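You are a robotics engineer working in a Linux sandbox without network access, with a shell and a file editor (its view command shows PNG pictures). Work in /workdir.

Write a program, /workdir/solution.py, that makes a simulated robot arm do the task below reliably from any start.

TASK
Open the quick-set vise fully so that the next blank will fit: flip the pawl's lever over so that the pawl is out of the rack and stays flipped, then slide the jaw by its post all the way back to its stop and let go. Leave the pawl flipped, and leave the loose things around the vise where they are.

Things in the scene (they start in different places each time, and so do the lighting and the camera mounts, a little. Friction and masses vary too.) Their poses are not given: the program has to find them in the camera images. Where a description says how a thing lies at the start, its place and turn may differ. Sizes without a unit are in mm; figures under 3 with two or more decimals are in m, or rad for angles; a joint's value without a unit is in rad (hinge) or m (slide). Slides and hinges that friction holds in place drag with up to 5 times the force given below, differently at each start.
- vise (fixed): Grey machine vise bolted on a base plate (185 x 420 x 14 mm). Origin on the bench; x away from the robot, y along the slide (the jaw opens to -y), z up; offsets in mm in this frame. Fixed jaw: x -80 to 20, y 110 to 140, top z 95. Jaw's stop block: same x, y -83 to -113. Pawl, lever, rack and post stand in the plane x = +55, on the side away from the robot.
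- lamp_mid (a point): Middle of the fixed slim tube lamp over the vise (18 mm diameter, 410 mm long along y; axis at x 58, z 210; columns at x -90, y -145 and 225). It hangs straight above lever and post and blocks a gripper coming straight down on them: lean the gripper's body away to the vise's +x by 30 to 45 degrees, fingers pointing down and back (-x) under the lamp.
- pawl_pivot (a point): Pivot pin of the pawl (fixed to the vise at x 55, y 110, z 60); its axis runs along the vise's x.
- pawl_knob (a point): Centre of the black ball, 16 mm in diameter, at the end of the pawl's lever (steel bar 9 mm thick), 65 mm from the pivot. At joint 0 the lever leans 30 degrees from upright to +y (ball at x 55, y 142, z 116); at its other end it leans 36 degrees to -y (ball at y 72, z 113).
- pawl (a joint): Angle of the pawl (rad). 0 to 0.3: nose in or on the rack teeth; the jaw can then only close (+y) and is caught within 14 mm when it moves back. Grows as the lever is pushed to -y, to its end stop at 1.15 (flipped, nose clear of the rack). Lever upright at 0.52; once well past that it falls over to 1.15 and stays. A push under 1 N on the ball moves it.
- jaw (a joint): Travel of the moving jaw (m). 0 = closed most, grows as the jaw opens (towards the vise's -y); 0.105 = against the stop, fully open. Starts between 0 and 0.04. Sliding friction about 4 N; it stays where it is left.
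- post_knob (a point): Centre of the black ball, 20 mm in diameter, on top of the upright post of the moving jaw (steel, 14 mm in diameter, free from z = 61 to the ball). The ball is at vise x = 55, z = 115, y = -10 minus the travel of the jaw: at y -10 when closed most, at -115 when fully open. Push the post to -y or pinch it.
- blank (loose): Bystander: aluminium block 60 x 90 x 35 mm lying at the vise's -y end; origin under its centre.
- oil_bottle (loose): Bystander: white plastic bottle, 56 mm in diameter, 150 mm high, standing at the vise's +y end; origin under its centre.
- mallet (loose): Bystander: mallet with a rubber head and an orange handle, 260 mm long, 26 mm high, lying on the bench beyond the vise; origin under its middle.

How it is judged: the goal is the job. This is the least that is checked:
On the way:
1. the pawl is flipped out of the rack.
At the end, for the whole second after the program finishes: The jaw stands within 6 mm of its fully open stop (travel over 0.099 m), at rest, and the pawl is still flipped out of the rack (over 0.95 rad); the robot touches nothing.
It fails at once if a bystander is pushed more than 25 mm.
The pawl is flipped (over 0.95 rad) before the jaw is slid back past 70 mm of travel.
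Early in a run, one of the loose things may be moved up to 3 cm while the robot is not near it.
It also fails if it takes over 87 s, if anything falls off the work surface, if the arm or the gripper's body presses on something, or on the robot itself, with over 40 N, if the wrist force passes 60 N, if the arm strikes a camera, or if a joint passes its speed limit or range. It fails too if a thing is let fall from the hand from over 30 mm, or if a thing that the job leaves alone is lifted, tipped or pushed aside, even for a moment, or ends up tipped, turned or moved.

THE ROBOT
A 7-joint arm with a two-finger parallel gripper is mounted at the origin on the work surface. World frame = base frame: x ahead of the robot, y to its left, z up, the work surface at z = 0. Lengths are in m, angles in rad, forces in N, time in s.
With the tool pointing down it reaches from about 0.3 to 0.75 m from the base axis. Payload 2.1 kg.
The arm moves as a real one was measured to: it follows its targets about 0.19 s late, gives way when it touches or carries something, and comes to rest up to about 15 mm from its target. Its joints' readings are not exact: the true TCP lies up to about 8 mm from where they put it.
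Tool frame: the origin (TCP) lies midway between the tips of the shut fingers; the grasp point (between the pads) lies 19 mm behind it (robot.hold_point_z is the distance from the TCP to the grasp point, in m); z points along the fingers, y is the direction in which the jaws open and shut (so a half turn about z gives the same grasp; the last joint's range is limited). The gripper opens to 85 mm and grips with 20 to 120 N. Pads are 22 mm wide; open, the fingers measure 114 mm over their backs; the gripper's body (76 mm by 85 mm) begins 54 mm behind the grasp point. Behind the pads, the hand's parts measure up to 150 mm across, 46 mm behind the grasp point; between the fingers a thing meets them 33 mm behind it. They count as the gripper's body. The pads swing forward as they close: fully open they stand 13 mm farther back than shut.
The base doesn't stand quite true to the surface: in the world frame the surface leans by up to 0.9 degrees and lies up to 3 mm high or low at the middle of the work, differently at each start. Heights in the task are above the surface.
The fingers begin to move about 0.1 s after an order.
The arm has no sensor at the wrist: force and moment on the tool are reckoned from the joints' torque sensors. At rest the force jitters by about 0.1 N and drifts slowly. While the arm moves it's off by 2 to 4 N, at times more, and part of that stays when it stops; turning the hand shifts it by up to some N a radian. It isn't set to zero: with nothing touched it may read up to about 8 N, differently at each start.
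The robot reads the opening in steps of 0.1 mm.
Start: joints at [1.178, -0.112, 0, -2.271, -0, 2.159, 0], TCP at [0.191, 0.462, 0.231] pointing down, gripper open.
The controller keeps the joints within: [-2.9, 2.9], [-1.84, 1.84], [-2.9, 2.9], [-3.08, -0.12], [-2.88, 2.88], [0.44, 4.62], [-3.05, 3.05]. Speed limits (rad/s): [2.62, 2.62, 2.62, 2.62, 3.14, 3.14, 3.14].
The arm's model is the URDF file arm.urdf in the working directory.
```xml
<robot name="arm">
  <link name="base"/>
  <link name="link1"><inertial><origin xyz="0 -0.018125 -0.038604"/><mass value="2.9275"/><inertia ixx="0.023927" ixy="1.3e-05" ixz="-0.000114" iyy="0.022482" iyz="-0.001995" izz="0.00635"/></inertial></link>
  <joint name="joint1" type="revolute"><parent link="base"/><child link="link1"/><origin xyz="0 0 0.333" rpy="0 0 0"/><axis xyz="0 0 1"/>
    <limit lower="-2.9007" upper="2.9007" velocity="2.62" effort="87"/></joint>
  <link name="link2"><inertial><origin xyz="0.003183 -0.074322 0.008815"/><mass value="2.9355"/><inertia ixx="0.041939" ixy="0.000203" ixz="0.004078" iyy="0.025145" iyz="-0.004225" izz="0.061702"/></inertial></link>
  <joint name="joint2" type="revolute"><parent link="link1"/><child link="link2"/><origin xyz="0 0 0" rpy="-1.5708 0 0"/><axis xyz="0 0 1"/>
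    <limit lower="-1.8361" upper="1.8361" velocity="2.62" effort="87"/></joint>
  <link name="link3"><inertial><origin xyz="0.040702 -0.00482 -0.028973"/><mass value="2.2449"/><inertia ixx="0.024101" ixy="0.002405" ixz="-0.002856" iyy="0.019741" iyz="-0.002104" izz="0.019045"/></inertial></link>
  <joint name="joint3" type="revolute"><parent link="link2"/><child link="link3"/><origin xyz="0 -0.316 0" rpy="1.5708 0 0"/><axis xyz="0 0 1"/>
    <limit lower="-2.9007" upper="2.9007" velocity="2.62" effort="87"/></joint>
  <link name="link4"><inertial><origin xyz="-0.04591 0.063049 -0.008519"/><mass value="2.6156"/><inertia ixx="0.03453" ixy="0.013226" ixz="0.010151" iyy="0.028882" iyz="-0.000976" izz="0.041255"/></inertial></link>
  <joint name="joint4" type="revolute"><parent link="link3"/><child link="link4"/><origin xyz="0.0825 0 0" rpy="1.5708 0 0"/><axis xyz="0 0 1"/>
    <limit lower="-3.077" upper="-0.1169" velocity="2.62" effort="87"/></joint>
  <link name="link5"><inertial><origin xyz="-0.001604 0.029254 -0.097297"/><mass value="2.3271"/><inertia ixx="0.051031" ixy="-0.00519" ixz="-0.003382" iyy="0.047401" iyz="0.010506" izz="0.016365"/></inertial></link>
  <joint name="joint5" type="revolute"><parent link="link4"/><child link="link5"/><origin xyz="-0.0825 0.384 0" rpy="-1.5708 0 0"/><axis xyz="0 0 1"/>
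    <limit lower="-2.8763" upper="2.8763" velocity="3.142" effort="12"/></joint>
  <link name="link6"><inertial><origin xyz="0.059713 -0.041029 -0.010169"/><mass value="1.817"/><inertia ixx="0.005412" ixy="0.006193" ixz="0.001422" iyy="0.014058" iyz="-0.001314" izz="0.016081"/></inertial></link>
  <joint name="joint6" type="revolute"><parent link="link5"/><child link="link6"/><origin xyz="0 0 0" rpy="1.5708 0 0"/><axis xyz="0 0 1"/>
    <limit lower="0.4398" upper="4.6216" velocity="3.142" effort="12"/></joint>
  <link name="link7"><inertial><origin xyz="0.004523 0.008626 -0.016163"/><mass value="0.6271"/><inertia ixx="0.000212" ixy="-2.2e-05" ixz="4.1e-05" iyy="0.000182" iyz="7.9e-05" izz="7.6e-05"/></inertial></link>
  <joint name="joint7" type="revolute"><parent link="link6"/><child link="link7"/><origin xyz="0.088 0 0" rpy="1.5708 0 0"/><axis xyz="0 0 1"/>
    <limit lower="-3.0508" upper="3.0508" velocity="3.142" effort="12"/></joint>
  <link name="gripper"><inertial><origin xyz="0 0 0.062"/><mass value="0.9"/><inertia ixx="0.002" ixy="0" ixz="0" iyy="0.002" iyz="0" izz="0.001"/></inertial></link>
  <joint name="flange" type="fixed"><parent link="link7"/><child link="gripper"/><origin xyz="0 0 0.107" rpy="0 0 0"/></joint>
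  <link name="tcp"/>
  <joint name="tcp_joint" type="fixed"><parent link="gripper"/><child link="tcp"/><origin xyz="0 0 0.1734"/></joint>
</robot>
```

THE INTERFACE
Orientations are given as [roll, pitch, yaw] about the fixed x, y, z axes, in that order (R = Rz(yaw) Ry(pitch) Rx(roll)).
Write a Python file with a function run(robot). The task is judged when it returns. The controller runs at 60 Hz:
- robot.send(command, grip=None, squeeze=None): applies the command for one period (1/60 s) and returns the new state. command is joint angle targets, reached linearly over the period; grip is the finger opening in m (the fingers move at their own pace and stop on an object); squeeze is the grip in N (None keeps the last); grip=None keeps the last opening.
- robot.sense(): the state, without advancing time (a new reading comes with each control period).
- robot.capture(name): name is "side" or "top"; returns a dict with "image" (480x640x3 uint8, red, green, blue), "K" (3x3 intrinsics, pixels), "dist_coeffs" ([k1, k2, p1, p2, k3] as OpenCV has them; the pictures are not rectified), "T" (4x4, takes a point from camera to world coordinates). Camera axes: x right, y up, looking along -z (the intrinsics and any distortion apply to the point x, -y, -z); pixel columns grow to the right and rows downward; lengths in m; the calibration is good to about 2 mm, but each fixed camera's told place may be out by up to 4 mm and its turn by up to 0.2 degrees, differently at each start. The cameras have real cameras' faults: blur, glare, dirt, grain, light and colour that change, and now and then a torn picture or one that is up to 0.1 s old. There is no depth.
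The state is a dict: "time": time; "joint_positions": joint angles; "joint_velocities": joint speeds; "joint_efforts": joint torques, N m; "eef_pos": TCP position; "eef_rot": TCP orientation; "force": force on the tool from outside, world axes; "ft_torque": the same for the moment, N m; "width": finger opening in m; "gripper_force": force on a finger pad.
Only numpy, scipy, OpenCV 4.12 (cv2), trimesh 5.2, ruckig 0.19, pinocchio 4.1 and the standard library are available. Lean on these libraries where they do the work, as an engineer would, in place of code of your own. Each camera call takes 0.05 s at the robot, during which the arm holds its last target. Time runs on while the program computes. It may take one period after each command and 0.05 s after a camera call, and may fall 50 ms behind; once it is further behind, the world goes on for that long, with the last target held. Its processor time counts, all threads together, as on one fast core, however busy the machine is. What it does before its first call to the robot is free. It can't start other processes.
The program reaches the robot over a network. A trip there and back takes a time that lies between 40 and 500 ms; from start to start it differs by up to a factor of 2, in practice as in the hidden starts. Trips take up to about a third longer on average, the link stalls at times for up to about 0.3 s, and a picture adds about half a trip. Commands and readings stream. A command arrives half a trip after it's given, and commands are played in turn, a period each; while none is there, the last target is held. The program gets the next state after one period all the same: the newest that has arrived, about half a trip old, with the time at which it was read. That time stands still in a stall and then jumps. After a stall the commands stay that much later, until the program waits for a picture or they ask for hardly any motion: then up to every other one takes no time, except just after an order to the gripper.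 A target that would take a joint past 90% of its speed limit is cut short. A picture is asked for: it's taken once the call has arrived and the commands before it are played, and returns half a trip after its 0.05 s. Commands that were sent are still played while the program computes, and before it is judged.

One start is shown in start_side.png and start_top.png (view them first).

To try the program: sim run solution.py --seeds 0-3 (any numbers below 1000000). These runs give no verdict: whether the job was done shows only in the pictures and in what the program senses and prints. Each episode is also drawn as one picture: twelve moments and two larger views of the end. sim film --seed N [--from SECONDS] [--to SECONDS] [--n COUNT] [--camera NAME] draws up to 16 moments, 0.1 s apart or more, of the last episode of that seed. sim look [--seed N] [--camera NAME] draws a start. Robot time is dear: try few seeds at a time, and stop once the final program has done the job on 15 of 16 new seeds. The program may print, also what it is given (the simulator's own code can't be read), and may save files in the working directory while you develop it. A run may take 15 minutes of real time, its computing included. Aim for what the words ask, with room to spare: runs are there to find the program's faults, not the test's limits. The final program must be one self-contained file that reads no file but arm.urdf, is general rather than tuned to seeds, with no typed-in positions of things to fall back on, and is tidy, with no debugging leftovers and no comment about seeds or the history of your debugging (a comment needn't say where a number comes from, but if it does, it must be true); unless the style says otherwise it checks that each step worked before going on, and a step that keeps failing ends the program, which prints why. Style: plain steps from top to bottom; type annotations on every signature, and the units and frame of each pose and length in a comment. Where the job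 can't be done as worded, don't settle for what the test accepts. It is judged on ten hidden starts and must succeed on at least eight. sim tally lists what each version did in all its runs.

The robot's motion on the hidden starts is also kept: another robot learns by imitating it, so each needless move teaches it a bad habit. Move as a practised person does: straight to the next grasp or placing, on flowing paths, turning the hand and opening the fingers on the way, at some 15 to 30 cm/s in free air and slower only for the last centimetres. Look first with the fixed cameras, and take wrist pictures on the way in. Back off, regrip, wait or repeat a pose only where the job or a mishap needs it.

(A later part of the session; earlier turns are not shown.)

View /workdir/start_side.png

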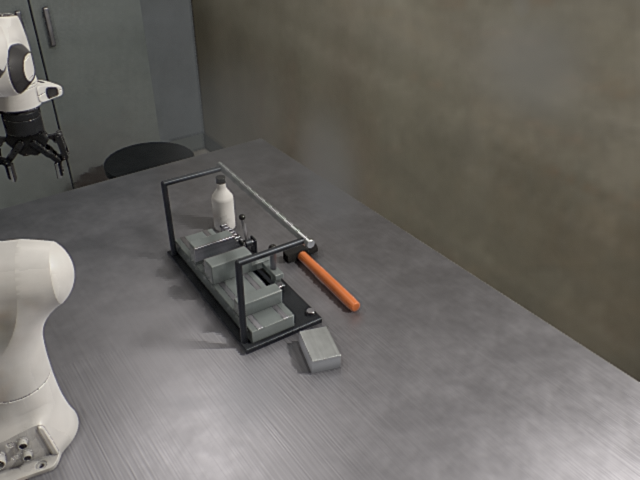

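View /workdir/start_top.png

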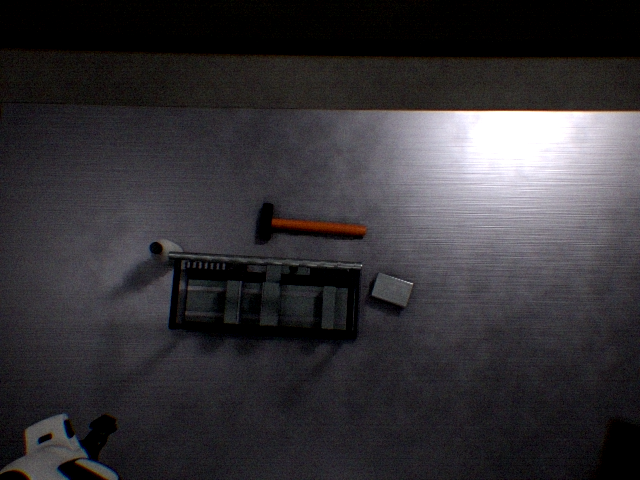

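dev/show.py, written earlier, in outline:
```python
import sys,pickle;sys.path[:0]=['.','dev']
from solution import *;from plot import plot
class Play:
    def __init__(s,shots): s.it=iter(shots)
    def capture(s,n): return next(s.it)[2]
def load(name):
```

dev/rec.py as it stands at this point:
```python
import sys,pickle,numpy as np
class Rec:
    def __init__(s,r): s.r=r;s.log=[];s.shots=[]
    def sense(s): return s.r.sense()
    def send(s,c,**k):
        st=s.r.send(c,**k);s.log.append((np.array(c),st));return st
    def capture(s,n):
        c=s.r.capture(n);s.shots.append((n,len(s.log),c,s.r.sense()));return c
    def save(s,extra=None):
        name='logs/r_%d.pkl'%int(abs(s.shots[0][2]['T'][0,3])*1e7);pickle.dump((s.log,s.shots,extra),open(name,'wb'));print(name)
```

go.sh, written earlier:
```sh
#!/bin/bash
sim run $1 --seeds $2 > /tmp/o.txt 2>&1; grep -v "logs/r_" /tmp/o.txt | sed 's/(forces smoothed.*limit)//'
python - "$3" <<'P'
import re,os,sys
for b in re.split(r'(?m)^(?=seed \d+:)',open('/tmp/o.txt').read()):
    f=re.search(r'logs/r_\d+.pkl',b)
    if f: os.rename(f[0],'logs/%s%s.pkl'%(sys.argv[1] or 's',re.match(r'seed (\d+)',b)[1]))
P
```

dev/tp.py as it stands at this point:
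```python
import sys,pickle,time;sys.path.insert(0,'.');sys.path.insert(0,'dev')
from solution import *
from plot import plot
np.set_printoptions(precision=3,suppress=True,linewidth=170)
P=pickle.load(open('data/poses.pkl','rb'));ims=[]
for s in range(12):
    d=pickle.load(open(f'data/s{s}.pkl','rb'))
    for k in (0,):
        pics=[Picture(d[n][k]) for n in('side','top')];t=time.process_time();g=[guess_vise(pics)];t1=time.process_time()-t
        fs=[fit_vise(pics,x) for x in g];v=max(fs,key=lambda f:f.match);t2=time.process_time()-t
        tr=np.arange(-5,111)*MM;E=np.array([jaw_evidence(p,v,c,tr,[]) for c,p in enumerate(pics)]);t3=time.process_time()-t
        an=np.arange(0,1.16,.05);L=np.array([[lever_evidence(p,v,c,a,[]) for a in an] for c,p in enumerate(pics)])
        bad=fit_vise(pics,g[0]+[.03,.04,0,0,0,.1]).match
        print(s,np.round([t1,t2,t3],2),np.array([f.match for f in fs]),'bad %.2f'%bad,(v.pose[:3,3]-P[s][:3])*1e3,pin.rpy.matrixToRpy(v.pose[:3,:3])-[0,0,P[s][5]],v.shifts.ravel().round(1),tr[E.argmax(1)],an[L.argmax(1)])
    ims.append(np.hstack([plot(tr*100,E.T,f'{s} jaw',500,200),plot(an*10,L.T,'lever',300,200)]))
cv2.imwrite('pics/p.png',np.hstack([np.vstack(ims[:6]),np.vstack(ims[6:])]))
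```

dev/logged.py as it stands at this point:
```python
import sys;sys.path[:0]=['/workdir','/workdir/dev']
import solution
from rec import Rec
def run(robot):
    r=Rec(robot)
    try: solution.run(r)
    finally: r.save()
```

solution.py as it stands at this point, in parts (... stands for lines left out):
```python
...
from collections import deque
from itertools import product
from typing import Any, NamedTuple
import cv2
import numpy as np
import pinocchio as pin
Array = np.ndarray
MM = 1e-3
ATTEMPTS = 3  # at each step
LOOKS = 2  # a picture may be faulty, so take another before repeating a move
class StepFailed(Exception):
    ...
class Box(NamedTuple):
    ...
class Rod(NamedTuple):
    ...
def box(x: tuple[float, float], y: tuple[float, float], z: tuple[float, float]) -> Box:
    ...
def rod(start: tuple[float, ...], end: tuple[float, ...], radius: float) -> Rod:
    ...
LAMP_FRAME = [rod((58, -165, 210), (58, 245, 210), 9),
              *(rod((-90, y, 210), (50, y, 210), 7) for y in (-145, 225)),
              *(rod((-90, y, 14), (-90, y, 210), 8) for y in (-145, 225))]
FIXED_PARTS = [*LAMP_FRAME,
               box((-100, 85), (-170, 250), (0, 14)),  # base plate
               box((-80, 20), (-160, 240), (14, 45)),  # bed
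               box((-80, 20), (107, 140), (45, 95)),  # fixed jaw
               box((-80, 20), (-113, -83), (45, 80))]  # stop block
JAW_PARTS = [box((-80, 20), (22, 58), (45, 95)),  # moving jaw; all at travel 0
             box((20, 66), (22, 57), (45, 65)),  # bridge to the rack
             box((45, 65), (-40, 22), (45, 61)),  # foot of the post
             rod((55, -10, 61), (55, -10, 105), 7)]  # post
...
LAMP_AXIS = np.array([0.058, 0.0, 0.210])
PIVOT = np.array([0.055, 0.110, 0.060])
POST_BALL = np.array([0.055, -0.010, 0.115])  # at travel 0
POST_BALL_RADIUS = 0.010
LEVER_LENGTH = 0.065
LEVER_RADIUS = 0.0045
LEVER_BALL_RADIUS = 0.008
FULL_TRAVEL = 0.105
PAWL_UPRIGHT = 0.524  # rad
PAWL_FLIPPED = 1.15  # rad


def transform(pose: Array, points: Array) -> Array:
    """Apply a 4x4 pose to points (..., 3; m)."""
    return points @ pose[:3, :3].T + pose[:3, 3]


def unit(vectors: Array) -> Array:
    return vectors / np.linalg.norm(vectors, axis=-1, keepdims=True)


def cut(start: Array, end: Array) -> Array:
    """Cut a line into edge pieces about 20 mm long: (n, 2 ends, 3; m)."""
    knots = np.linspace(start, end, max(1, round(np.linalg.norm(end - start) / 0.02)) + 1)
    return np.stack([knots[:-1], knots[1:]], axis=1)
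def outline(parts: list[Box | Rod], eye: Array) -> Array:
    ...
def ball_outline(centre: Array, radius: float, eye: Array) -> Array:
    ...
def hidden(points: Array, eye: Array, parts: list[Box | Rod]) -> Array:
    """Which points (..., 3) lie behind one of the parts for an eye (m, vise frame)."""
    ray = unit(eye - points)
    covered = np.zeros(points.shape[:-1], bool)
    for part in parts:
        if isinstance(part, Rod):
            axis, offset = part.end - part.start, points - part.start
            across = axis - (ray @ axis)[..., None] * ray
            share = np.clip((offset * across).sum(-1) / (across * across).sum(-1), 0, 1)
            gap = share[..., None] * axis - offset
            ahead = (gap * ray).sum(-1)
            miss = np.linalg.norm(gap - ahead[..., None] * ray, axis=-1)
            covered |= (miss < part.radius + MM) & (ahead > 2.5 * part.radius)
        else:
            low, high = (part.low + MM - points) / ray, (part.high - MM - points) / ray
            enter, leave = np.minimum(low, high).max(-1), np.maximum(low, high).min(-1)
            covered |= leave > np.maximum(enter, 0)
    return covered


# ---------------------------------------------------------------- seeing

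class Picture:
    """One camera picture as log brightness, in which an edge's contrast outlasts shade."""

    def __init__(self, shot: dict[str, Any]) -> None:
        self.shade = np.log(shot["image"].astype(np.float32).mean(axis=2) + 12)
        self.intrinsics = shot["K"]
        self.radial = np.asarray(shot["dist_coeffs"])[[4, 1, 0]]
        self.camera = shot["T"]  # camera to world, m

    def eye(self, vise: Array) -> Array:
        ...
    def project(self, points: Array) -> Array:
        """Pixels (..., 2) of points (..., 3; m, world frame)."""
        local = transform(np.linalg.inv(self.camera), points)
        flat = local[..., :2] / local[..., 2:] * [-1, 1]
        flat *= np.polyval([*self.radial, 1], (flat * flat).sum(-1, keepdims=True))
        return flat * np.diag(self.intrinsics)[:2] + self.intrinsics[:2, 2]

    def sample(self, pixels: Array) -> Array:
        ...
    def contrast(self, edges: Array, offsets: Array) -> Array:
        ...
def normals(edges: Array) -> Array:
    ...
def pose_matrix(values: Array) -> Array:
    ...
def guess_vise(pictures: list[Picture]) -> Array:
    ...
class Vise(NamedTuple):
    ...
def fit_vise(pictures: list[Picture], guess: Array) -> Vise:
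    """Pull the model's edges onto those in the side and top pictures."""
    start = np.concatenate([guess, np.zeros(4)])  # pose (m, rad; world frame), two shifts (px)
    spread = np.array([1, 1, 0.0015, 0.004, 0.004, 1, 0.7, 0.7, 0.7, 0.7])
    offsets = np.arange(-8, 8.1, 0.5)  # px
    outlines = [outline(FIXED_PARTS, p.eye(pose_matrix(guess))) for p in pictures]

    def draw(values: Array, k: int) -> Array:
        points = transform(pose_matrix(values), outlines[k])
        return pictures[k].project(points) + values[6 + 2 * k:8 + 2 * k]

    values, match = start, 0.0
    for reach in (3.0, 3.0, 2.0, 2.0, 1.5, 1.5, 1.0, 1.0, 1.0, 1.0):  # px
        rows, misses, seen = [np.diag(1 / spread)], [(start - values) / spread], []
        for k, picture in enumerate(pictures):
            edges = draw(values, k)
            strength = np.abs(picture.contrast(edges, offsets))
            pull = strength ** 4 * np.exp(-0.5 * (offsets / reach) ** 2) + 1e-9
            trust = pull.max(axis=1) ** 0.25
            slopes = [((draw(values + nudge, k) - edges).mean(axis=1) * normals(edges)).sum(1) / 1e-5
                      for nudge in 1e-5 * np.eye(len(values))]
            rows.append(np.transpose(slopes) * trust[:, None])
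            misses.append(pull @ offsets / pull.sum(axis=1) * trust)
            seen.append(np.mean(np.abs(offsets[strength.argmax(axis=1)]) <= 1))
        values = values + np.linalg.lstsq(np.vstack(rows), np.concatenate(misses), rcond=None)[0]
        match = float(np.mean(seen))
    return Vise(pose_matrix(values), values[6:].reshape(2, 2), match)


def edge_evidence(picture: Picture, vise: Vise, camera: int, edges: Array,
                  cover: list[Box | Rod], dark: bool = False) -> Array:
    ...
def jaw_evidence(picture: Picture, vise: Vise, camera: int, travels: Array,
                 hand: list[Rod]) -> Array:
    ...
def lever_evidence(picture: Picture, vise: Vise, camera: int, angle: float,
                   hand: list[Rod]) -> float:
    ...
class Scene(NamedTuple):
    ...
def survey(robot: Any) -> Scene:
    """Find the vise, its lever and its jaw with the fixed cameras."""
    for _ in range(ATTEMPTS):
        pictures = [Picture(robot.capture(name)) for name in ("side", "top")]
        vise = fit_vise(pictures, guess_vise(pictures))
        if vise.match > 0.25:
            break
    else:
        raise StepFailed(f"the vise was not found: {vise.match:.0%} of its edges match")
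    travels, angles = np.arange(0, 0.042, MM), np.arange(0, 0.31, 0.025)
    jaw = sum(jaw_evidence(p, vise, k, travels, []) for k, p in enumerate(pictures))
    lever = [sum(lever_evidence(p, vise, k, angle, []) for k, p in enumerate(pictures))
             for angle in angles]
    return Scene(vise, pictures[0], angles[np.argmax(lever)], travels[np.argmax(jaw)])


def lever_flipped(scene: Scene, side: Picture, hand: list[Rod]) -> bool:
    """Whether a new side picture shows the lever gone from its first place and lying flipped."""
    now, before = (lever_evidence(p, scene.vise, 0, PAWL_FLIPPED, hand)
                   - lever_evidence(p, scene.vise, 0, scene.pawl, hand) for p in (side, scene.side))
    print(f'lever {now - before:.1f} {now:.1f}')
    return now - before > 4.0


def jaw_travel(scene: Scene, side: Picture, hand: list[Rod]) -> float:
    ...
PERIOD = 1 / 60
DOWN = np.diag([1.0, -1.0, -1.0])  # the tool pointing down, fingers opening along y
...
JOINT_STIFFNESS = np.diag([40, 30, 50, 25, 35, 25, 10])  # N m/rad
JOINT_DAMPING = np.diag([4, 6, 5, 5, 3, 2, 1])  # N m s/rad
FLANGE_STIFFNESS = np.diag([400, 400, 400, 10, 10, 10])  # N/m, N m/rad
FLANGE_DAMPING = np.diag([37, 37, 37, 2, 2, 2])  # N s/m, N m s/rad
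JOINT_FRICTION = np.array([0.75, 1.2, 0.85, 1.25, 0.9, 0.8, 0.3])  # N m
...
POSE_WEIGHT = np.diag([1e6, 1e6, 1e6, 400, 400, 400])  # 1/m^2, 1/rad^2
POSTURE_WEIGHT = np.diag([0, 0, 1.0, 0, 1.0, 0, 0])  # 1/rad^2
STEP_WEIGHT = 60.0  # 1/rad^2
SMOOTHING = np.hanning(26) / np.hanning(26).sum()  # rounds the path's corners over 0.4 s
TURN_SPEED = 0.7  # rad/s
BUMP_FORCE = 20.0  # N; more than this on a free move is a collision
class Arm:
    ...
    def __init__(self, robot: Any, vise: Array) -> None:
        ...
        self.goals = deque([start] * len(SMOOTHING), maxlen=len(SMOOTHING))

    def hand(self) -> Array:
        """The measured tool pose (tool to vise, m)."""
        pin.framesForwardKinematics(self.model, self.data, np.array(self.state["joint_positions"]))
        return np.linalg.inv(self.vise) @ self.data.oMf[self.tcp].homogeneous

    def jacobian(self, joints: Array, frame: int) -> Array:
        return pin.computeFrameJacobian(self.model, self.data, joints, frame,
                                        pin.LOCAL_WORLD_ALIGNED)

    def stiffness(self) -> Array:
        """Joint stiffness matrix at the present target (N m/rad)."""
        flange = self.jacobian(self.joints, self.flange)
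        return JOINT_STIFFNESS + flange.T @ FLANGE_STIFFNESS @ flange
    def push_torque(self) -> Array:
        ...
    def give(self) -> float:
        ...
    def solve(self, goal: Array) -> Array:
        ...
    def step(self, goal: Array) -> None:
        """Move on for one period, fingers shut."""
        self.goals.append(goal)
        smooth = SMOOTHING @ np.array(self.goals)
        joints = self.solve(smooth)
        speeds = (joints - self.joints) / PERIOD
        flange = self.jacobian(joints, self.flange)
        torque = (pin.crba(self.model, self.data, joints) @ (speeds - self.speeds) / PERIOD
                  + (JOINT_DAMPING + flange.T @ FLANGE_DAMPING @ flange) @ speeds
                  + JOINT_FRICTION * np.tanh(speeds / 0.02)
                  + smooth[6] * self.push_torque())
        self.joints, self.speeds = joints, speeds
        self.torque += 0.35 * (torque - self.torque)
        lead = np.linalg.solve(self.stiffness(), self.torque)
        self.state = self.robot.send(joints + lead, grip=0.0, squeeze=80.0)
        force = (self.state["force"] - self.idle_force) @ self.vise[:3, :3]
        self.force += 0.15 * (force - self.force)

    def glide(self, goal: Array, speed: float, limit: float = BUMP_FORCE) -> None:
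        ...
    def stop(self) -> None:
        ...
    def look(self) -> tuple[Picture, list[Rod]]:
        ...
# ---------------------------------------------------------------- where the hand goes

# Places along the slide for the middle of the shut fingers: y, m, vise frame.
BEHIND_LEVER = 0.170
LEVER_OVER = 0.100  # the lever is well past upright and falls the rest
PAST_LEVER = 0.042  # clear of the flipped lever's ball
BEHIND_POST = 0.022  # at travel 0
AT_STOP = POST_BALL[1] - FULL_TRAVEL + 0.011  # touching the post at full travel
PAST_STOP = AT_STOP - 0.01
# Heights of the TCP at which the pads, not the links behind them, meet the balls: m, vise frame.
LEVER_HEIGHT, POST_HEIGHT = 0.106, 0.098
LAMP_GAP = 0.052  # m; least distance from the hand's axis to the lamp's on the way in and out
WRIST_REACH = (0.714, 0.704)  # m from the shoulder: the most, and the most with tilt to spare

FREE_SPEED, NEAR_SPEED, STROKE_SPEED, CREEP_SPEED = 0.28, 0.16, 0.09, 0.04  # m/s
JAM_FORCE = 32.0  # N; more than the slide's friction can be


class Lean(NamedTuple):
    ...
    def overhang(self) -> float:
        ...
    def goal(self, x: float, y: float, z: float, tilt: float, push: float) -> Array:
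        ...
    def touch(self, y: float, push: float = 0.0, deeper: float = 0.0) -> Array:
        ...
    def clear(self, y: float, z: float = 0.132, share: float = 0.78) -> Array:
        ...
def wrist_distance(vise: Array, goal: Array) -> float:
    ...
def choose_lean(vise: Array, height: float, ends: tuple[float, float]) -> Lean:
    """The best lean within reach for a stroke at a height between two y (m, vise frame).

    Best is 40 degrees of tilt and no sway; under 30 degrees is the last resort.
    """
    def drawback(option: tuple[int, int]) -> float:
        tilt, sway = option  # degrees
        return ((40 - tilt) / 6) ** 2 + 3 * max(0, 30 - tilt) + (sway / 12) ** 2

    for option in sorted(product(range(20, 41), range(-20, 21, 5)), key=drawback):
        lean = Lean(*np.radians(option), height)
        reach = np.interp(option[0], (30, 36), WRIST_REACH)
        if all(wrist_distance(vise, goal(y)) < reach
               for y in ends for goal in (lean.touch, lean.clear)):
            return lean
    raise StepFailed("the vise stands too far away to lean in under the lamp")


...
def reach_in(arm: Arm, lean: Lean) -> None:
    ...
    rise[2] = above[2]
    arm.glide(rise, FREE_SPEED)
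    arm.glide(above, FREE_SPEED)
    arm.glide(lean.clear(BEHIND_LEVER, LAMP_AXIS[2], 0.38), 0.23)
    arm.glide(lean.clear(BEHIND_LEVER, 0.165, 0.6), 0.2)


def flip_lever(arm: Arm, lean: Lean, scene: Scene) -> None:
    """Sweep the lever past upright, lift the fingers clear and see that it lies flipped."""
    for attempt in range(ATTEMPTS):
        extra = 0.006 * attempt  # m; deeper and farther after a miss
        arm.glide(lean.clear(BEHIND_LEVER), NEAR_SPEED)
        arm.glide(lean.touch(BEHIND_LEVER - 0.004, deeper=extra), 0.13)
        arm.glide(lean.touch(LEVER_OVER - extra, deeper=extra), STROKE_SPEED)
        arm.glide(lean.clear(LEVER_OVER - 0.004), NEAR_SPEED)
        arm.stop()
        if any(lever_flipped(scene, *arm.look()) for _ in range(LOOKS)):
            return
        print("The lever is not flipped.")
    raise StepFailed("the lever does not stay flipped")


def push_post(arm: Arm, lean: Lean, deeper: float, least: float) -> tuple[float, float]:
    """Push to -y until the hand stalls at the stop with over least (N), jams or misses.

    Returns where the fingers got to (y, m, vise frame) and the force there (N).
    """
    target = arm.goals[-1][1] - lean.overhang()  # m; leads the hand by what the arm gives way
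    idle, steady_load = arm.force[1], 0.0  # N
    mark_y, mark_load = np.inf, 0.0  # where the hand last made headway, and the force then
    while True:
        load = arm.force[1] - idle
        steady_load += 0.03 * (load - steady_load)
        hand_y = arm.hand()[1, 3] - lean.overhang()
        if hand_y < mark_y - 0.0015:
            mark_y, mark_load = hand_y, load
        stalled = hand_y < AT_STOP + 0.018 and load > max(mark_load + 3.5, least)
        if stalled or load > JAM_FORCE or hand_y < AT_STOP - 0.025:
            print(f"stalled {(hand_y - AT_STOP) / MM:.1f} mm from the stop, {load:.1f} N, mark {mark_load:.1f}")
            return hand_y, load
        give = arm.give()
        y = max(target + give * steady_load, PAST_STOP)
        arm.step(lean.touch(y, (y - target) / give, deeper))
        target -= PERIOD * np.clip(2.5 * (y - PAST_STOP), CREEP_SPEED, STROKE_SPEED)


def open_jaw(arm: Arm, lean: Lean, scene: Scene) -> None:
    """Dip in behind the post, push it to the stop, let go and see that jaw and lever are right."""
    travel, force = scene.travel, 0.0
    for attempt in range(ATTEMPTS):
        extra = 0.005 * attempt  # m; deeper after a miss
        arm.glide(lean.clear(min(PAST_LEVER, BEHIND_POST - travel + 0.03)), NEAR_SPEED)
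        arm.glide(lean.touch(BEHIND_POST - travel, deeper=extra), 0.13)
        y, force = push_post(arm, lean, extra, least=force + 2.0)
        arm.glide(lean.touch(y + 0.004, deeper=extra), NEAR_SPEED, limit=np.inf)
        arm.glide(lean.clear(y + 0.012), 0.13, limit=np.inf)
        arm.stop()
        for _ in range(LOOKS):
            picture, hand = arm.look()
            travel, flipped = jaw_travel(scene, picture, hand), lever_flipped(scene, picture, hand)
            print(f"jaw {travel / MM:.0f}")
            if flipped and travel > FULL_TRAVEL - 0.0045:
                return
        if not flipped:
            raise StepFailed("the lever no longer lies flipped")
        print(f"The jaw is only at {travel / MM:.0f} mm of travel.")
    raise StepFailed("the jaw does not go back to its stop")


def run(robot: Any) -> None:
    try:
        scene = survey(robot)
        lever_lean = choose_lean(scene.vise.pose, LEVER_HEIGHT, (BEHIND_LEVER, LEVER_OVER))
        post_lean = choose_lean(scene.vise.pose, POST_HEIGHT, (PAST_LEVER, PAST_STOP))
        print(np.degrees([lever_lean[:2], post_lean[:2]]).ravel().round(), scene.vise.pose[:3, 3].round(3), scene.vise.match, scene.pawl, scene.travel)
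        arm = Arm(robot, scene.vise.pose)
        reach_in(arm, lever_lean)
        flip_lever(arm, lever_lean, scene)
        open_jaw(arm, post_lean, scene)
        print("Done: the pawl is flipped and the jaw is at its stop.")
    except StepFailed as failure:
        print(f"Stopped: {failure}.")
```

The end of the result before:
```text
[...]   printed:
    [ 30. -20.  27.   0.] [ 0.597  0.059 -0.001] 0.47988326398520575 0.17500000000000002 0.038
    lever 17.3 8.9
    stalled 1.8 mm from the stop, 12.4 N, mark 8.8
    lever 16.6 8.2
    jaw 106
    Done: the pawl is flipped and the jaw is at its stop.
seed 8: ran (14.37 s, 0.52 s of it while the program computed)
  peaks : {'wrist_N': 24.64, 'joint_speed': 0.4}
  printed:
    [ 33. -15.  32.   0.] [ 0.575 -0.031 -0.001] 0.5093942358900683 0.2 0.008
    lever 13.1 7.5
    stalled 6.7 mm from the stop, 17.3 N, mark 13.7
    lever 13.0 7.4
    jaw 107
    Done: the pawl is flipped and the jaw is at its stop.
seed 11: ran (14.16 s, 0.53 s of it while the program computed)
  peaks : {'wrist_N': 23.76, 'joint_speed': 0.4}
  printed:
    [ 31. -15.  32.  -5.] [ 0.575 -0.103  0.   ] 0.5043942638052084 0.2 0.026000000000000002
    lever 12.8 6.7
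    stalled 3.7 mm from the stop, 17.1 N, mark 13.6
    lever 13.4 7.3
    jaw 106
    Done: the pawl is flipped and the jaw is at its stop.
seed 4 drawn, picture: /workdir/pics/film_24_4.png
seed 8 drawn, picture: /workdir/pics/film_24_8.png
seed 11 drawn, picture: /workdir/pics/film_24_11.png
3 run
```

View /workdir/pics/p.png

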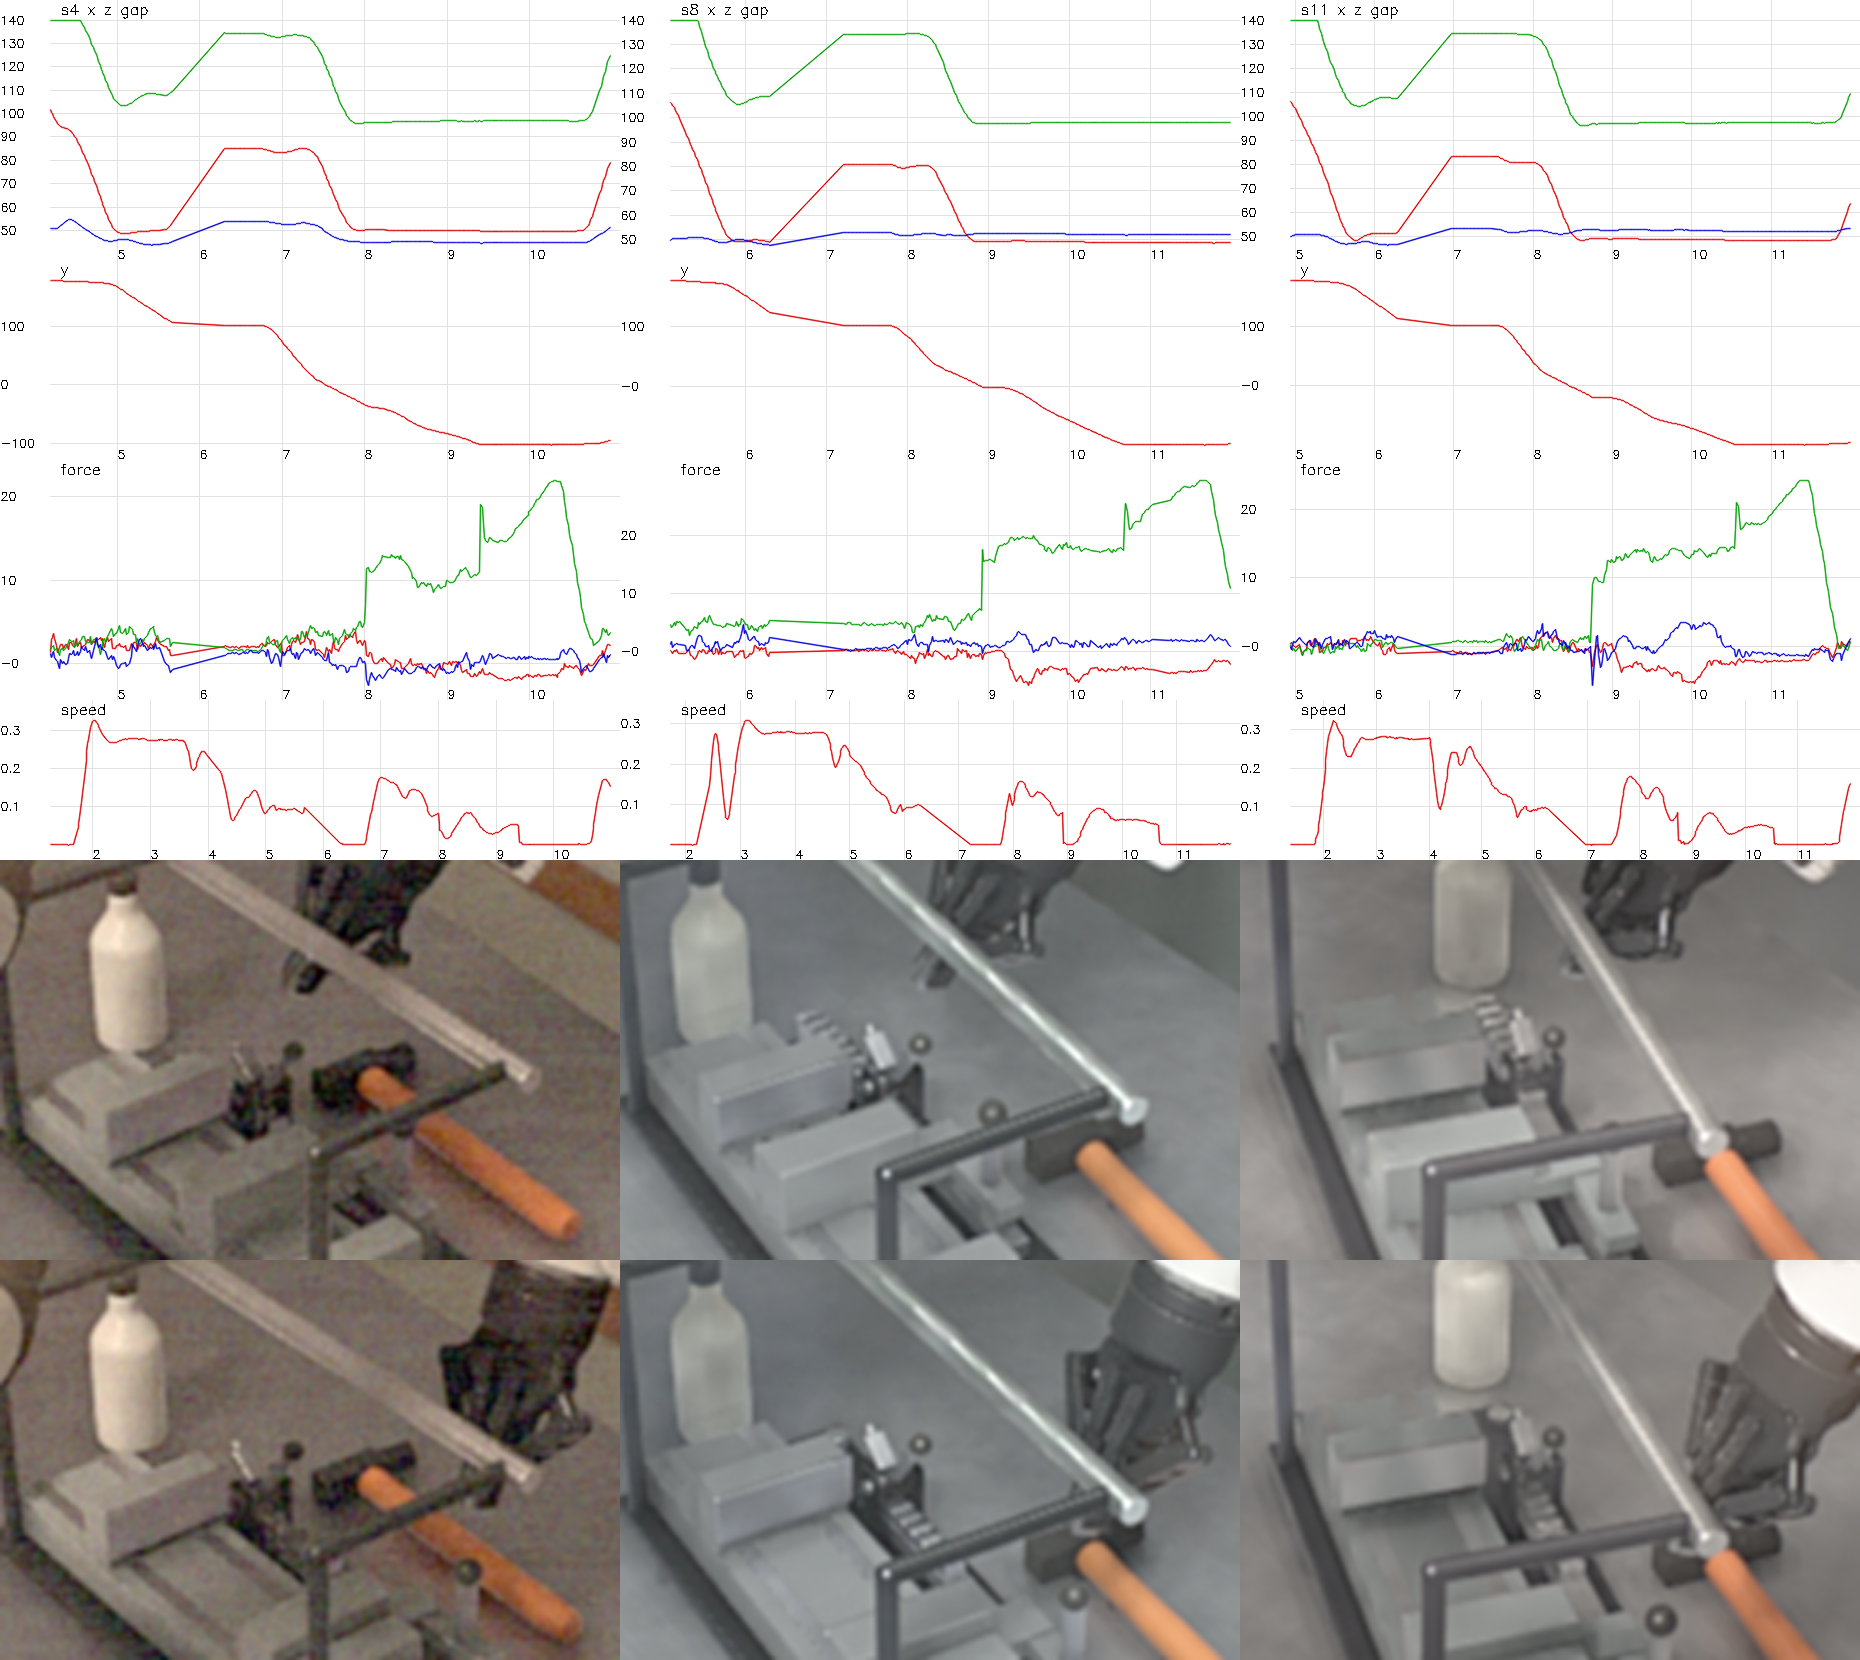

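```bash
cd /workdir; python - <<'E'
s=open('solution.py').read()
def rep(a,b):
    global s
    assert a in s,a
    s=s.replace(a,b)
rep('''        self.shade = np.log(shot["image"].astype(np.float32).mean(axis=2) + 12)
        self.intrinsics = shot["K"]
        self.radial = np.asarray(shot["dist_coeffs"])[[4, 1, 0]]
''','''        self.intrinsics = np.asarray(shot["K"])  # px
        grey = shot["image"].astype(np.float32).mean(axis=2)
        self.shade = np.log(cv2.undistort(grey, self.intrinsics, np.asarray(shot["dist_coeffs"])) + 12)
''')
rep('''        flat *= np.polyval([*self.radial, 1], (flat * flat).sum(-1, keepdims=True))
''','')
rep('"""One camera picture as log brightness,','"""An undistorted picture as log brightness,')
rep("    print(f'lever {now - before:.1f} {now:.1f}')\n","")
rep('''            print(f"stalled {(hand_y - AT_STOP) / MM:.1f} mm from the stop, {load:.1f} N, mark {mark_load:.1f}")\n''',"")
rep('''            print(f"jaw {travel / MM:.0f}")\n''',"")
rep('''            if flipped and travel > FULL_TRAVEL - 0.0045:
''','''            if flipped and travel > FULL_TRAVEL - 0.0045:
                print(f"Pushed with {force:.0f} N; the jaw is at {travel / MM:.0f} mm of travel.")
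''')
a=s.index("        print(np.degrees(");b=s.index("\n",a)
s=s[:a]+'''        print(f"Vise at {scene.vise.pose[:2, 3].round(3)} m, jaw at {scene.travel / MM:.0f} mm; "
              f"leaning {np.degrees(lever_lean.tilt):.0f} degrees at the lever, "
              f"{np.degrees(post_lean.tilt):.0f} at the post.")'''+s[b:]
rep("squeeze=80.0","squeeze=30.0")
rep("vise.match > 0.25","vise.match > 0.28")
rep("LAMP_GAP = 0.052","LAMP_GAP = 0.048")
rep("range(20, 41)","range(18, 41)")
rep("FULL_TRAVEL + 0.011","FULL_TRAVEL + 0.013")
rep("stalled = hand_y < AT_STOP + 0.018","stalled = hand_y < AT_STOP + 0.02")
rep("PAST_STOP = AT_STOP - 0.01\n","PAST_STOP = AT_STOP - 0.01  # allows for the error in the arm's readings\n")
rep('''def unit(vectors: Array) -> Array:
''','''def unit(vectors: Array) -> Array:
    """Vectors scaled to length 1."""
''')
rep('''    def jacobian(self, joints: Array, frame: int) -> Array:
''','''    def jacobian(self, joints: Array, frame: int) -> Array:
        """A frame's Jacobian (world axes) at joint angles (rad)."""
''')
rep('''    def draw(values: Array, k: int) -> Array:
''','''    def draw(values: Array, k: int) -> Array:
        """The model's edge pieces in picture k (px)."""
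''')
rep('"""Pull the model\'s edges onto those in the side and top pictures."""','"""From a guess (m, rad; world frame), pull the model\'s edges onto those in the pictures."""')
rep('''def run(robot: Any) -> None:
''','''def run(robot: Any) -> None:
    """Look, reach in, flip the lever, open the jaw."""
''')
open('solution.py','w').write(s)
E
cat > dev/stress.py <<'E'
import sys,pickle,glob;sys.path[:0]=['.','dev']
from show import *
import solution as S
rng=np.random.default_rng(0)
def bad(c,gain,noise,blur,tear=0):
    im=cv2.GaussianBlur(c['image'].astype(np.float32),(0,0),blur)*gain+rng.normal(0,noise,c['image'].shape)
    if tear: im[290:]=np.roll(im[290:],tear,1)
    return {**c,'image':im.clip(0,255).astype(np.uint8)}
for s in range(12):
    dd=pickle.load(open(f'data/s{s}.pkl','rb'));row=[]
    for a in [None,(.35,5,1.,0),(2.2,3,1.3,0),(1,1,.3,8)]:
        p=[Picture(dd[n][0] if a is None else bad(dd[n][0],*a)) for n in('side','top')];g=guess_vise(p);v=fit_vise(p,g);k=transform(v.pose,PIVOT)
        if a is None: k0=k;row.append('bad %.2f'%fit_vise(p,g+[.03,.04,0,0,0,.1]).match)
        row.append('%.2f %4.1fmm'%(v.match,np.linalg.norm(k-k0)/MM))
    print(s,' | '.join(row))
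for f in sorted(glob.glob('logs/s*.pkl')):
    log,shots,sc=load(f[5:-4]);r=[]
    for sh in shots[2:4]:
        for c in (sh[2],bad(sh[2],.4,5,1.)): p=Picture(c);r.append((lever_flipped(sc,p,[]),round(jaw_travel(sc,p,[])/MM)))
    print(f,round(sc.travel/MM),r,'unflipped:',lever_flipped(sc,Picture(bad(shots[0][2],.5,5,1.)),[]),'grip',max(l[1]['gripper_force'] for l in log))
E
python dev/stress.py
cat > dev/fault.py <<'E'
import sys;sys.path[:0]=['/workdir','/workdir/dev']
import solution as S
from rec import Rec
def run(robot):
    r=Rec(robot);touch=S.Lean.touch;push=S.push_post;look=S.Arm.look;n={'look':0,'push':0}
    def t(s,y,push=0.,deeper=0.):
        g=touch(s,y,push,deeper)
        if n['look']==0 and n.get('go') and sys._getframe(1).f_code.co_name=='flip_lever': g[0]+=.035
        return g
    def l(s): n['look']+=1;return look(s)
    def p(arm,lean,deeper,least):
        n['push']+=1
        if n['push']>1: return push(arm,lean,deeper,least)
        arm.glide(lean.touch(-.092,10.),.07,limit=99);arm.stop();return arm.hand()[1,3],10.
    n['go']=1;S.Lean.touch=t;S.Arm.look=l;S.push_post=p
    try: S.run(r)
    finally: r.save()
E
cat > dev/jam.py <<'E'
import sys;sys.path[:0]=['/workdir','/workdir/dev']
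import solution as S
from rec import Rec
def run(robot):
    r=Rec(robot)
    def f(arm,lean,scene): arm.glide(lean.clear(.17),.16);arm.glide(lean.clear(.1),.16);arm.stop()
    S.flip_lever=f
    try: S.run(r)
    finally: r.save()
E
dev/go.sh dev/fault.py 7 f; dev/go.sh dev/jam.py 10 j; python dev/show.py f7 j10
```

View /workdir/pics/p.png

```text
0 bad 0.18 | 0.53  0.0mm | 0.48  0.8mm | 0.38  0.9mm | 0.48 15.1mm
1 bad 0.14 | 0.43  0.0mm | 0.39  1.8mm | 0.45  1.5mm | 0.30 13.0mm
2 bad 0.12 | 0.45  0.0mm | 0.36  2.6mm | 0.36  3.2mm | 0.35 16.8mm
3 bad 0.17 | 0.47  0.0mm | 0.41  2.0mm | 0.35  2.3mm | 0.38 15.3mm
4 bad 0.11 | 0.48  0.0mm | 0.45  0.4mm | 0.40  0.3mm | 0.39  1.6mm
5 bad 0.13 | 0.51  0.0mm | 0.44  0.6mm | 0.36  1.4mm | 0.34  3.1mm
6 bad 0.30 | 0.54  0.0mm | 0.46  1.5mm | 0.39  1.1mm | 0.33  4.4mm
7 bad 0.17 | 0.51  0.0mm | 0.44  0.8mm | 0.31  1.1mm | 0.31 14.2mm
8 bad 0.13 | 0.51  0.0mm | 0.42  1.2mm | 0.43  1.4mm | 0.41  2.1mm
9 bad 0.17 | 0.46  0.0mm | 0.40  1.1mm | 0.33  1.1mm | 0.26  8.8mm
10 bad 0.18 | 0.44  0.0mm | 0.36  0.7mm | 0.38  1.0mm | 0.29  3.5mm
11 bad 0.13 | 0.50  0.0mm | 0.49  0.8mm | 0.30  0.6mm | 0.35  0.7mm
logs/s0.pkl 33 [(True, 32), (True, 33), (True, 106), (True, 104)] unflipped: False grip 11.082736551761627
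logs/s1.pkl 3 [(True, 6), (True, 5), (True, 104), (True, 104)] unflipped: False grip 11.068757772445679
logs/s11.pkl 26 [(True, 27), (True, 28), (True, 105), (True, 107)] unflipped: False grip 11.484184563159943
logs/s4.pkl 37 [(True, 40), (True, 38), (True, 106), (True, 106)] unflipped: False grip 9.44974422454834
logs/s6.pkl 1 [(True, 2), (True, 2), (True, 106), (True, 107)] unflipped: False grip 11.694936454296112
logs/s8.pkl 8 [(True, 11), (True, 12), (True, 106), (True, 107)] unflipped: False grip 12.234302759170532
seed 7: ran (24.95 s, 0.59 s of it while the program computed)
  peaks : {'wrist_N': 25.06, 'joint_speed': 0.38}
  printed:
    Vise at [ 0.443 -0.046] m, jaw at 39 mm; leaning 40 degrees at the lever, 40 at the post.
    The lever is not flipped.
    The jaw is only at 92 mm of travel.
    The jaw is only at 98 mm of travel.
    Pushed with 17 N; the jaw is at 105 mm of travel.
    Done: the pawl is flipped and the jaw is at its stop.
seed 7 drawn, picture: /workdir/pics/film_25_7.png
1 run
seed 10: ran (11.8 s, 0.5 s of it while the program computed)
  peaks : {'wrist_N': 43.82, 'joint_speed': 0.33}
  printed:
    Vise at [0.478 0.004] m, jaw at 4 mm; leaning 40 degrees at the lever, 40 at the post.
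    Stopped: the lever no longer lies flipped.
seed 10 drawn, picture: /workdir/pics/film_26_10.png
1 run
```

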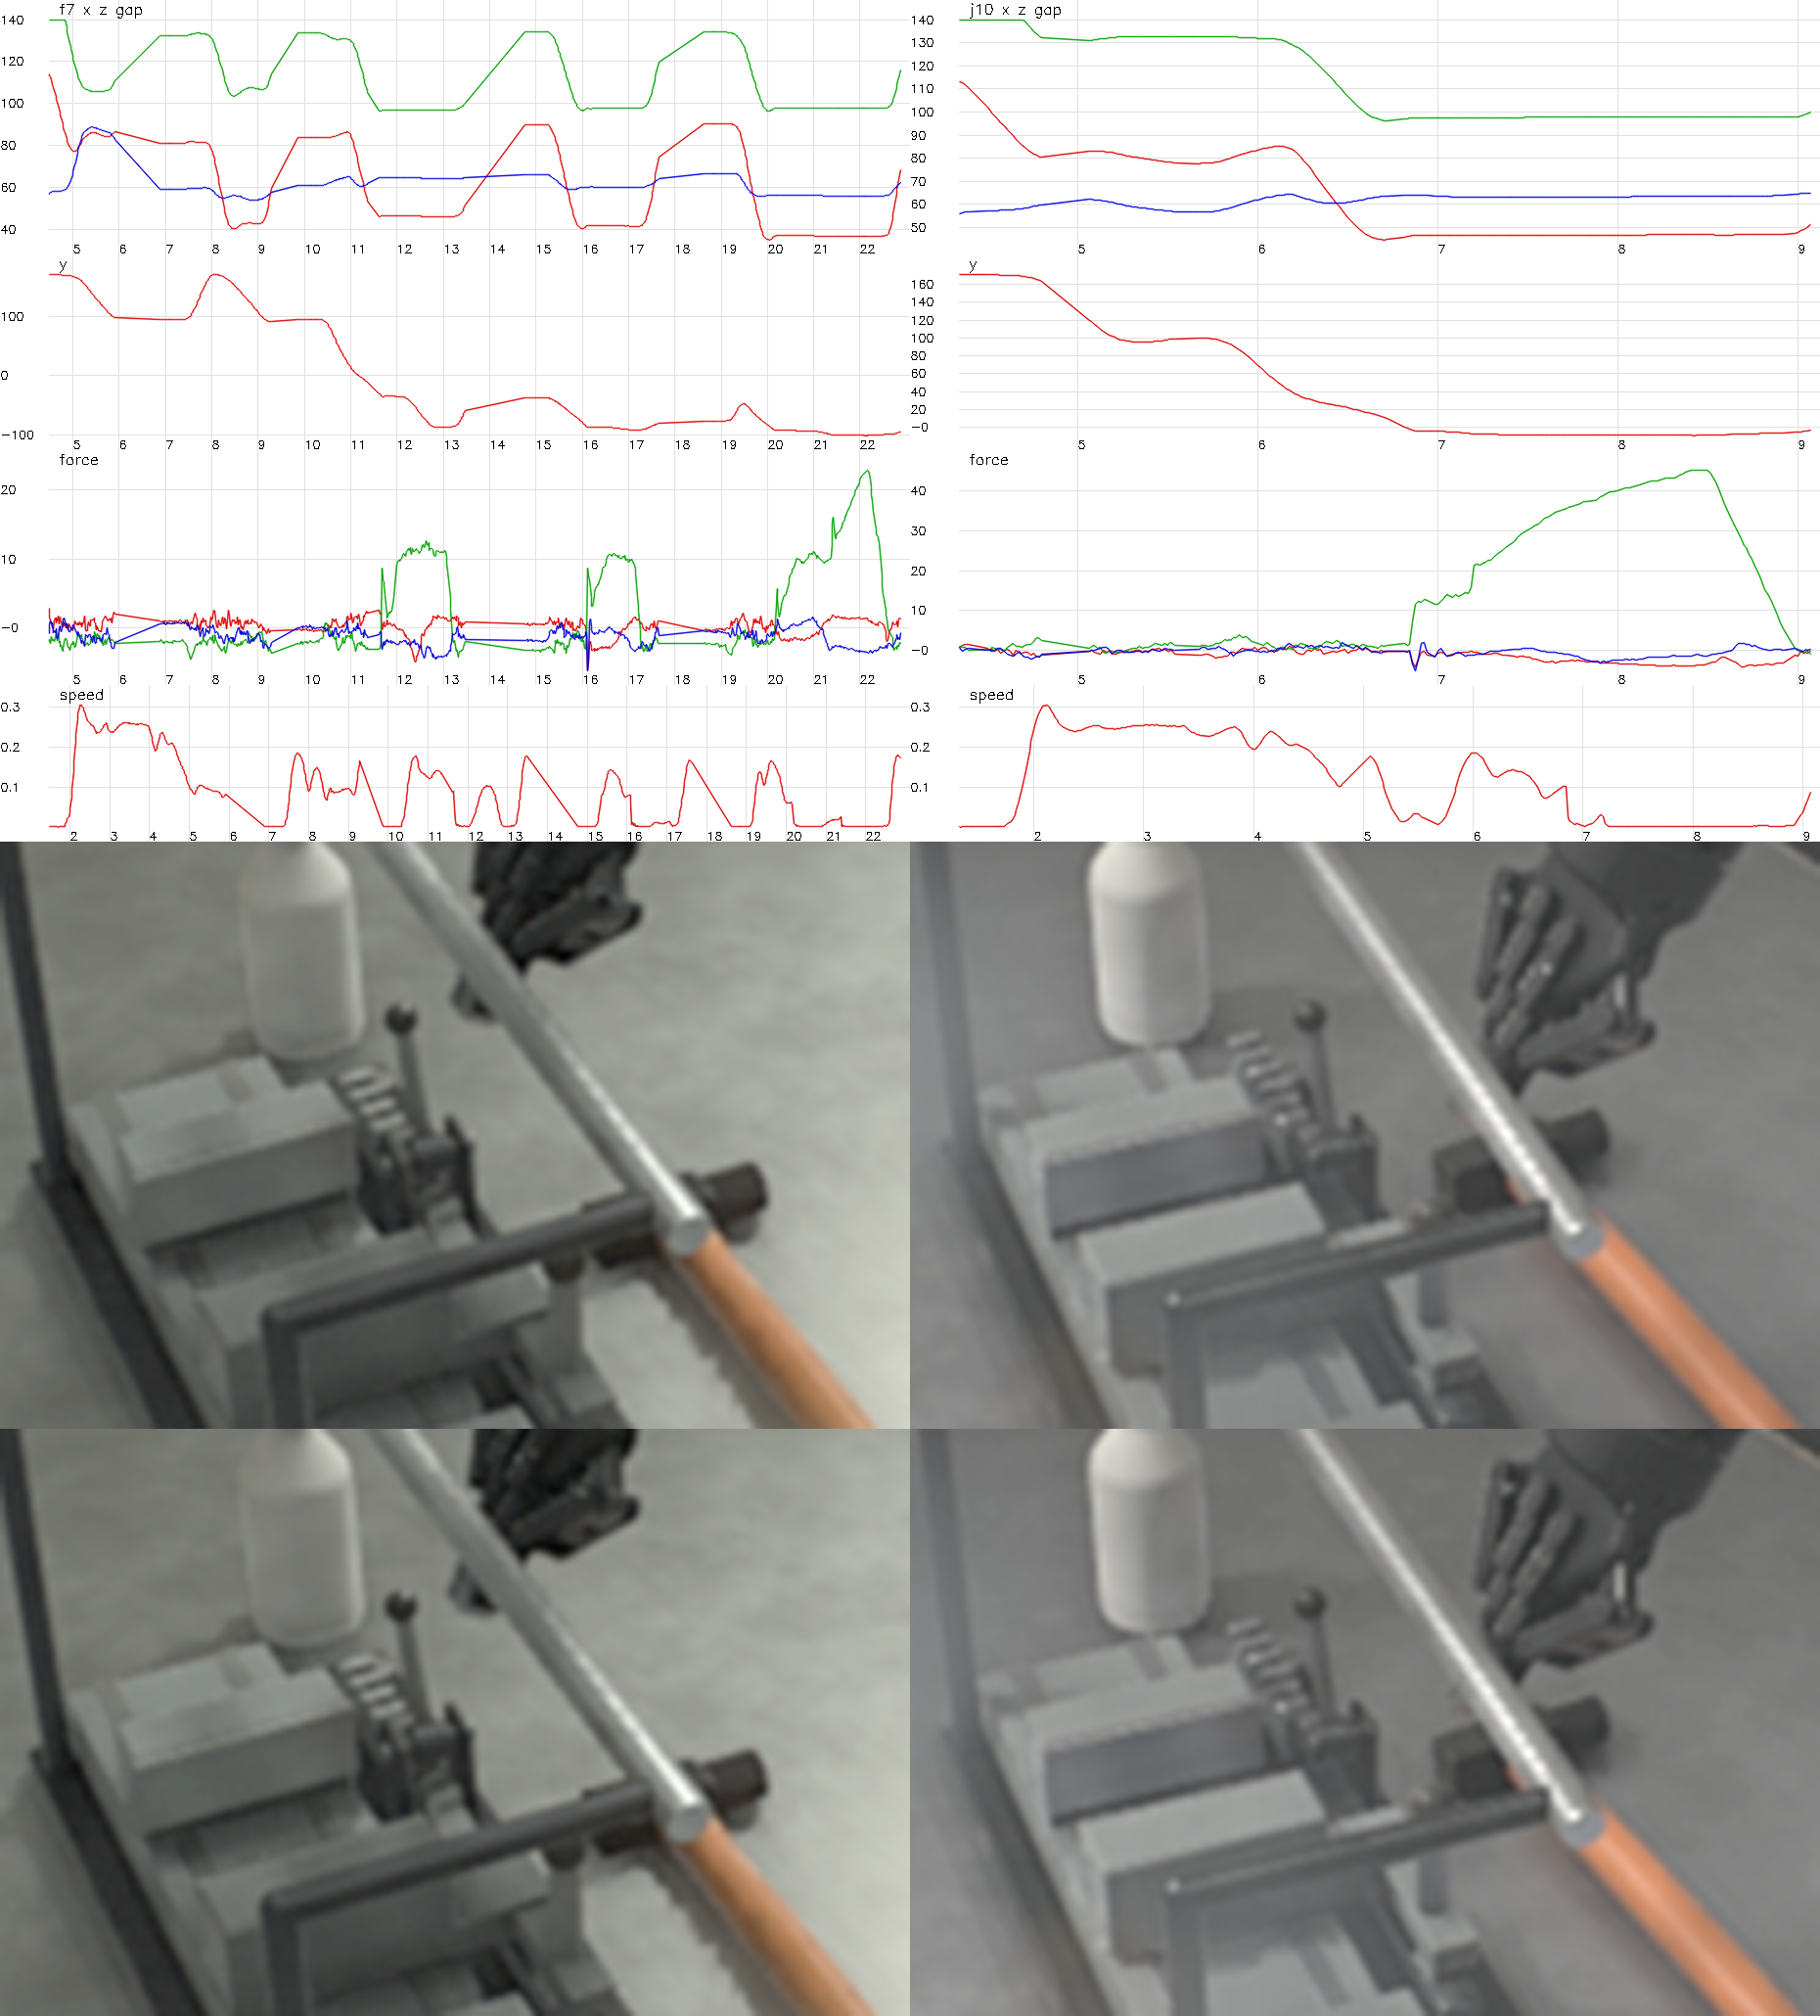

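```bash
cd /workdir; cat > dev/tear.py <<'E'
import pickle,glob,cv2,numpy as np
def g(c): return cv2.GaussianBlur(np.log(c['image'].astype(np.float32).mean(2)+12),(0,0),1.)
def band(a,b,x0=0):
    out=[]
    for y in range(0,480,40):
        A,B=[cv2.Sobel(i[y:y+40,x0:],cv2.CV_32F,1,0) for i in(a,b)]
        r=cv2.matchTemplate(A,B[:,30:-30],cv2.TM_CCOEFF_NORMED)[0];out.append(int(r.argmax())-30 if r.max()>.5 else 0)
    return out
n=0;res=[]
for f in sorted(glob.glob('data/s*.pkl')):
    d=pickle.load(open(f,'rb'))
    for cam in('side','top'):
        n+=len(d[cam])
        for k,c in enumerate(d[cam][1:]):
            a,b=g(d[cam][0]),g(c);s=band(a,b);e=np.abs(a-b-np.median(a-b,1,keepdims=True));res.append((np.percentile(e,99.5),f,cam,k+1))
            if any(s): print(f,cam,k+1,s)
for f in sorted(glob.glob('logs/*.pkl')):
    sh=[s[2] for s in pickle.load(open(f,'rb'))[1] if s[0]=='side'];n+=len(sh)
    for k,c in enumerate(sh[1:]):
        s=band(g(sh[0]),g(c),150)
        if any(s[4:]): print(f,k+1,s)
print(n,sorted(res)[-4:])
E
python dev/tear.py; sed -n 1,400p solution.py | awk 'length>100{print NR": "length}'; awk 'length>100{print NR": "length}' solution.py
```

```text
data/s11.pkl top 1 [0, 0, 0, 0, 0, 0, 0, 0, 0, -30, 0, 0]
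88 [(np.float32(0.2630365), 'data/s9.pkl', 'top', 1), (np.float32(0.398031), 'data/s2.pkl', 'top', 1), (np.float32(0.40124702), 'data/s11.pkl', 'top', 1), (np.float32(0.4911548), 'data/s8.pkl', 'top', 1)]
143: 103
164: 101
188: 102
243: 101
143: 103
164: 101
188: 102
243: 101
```

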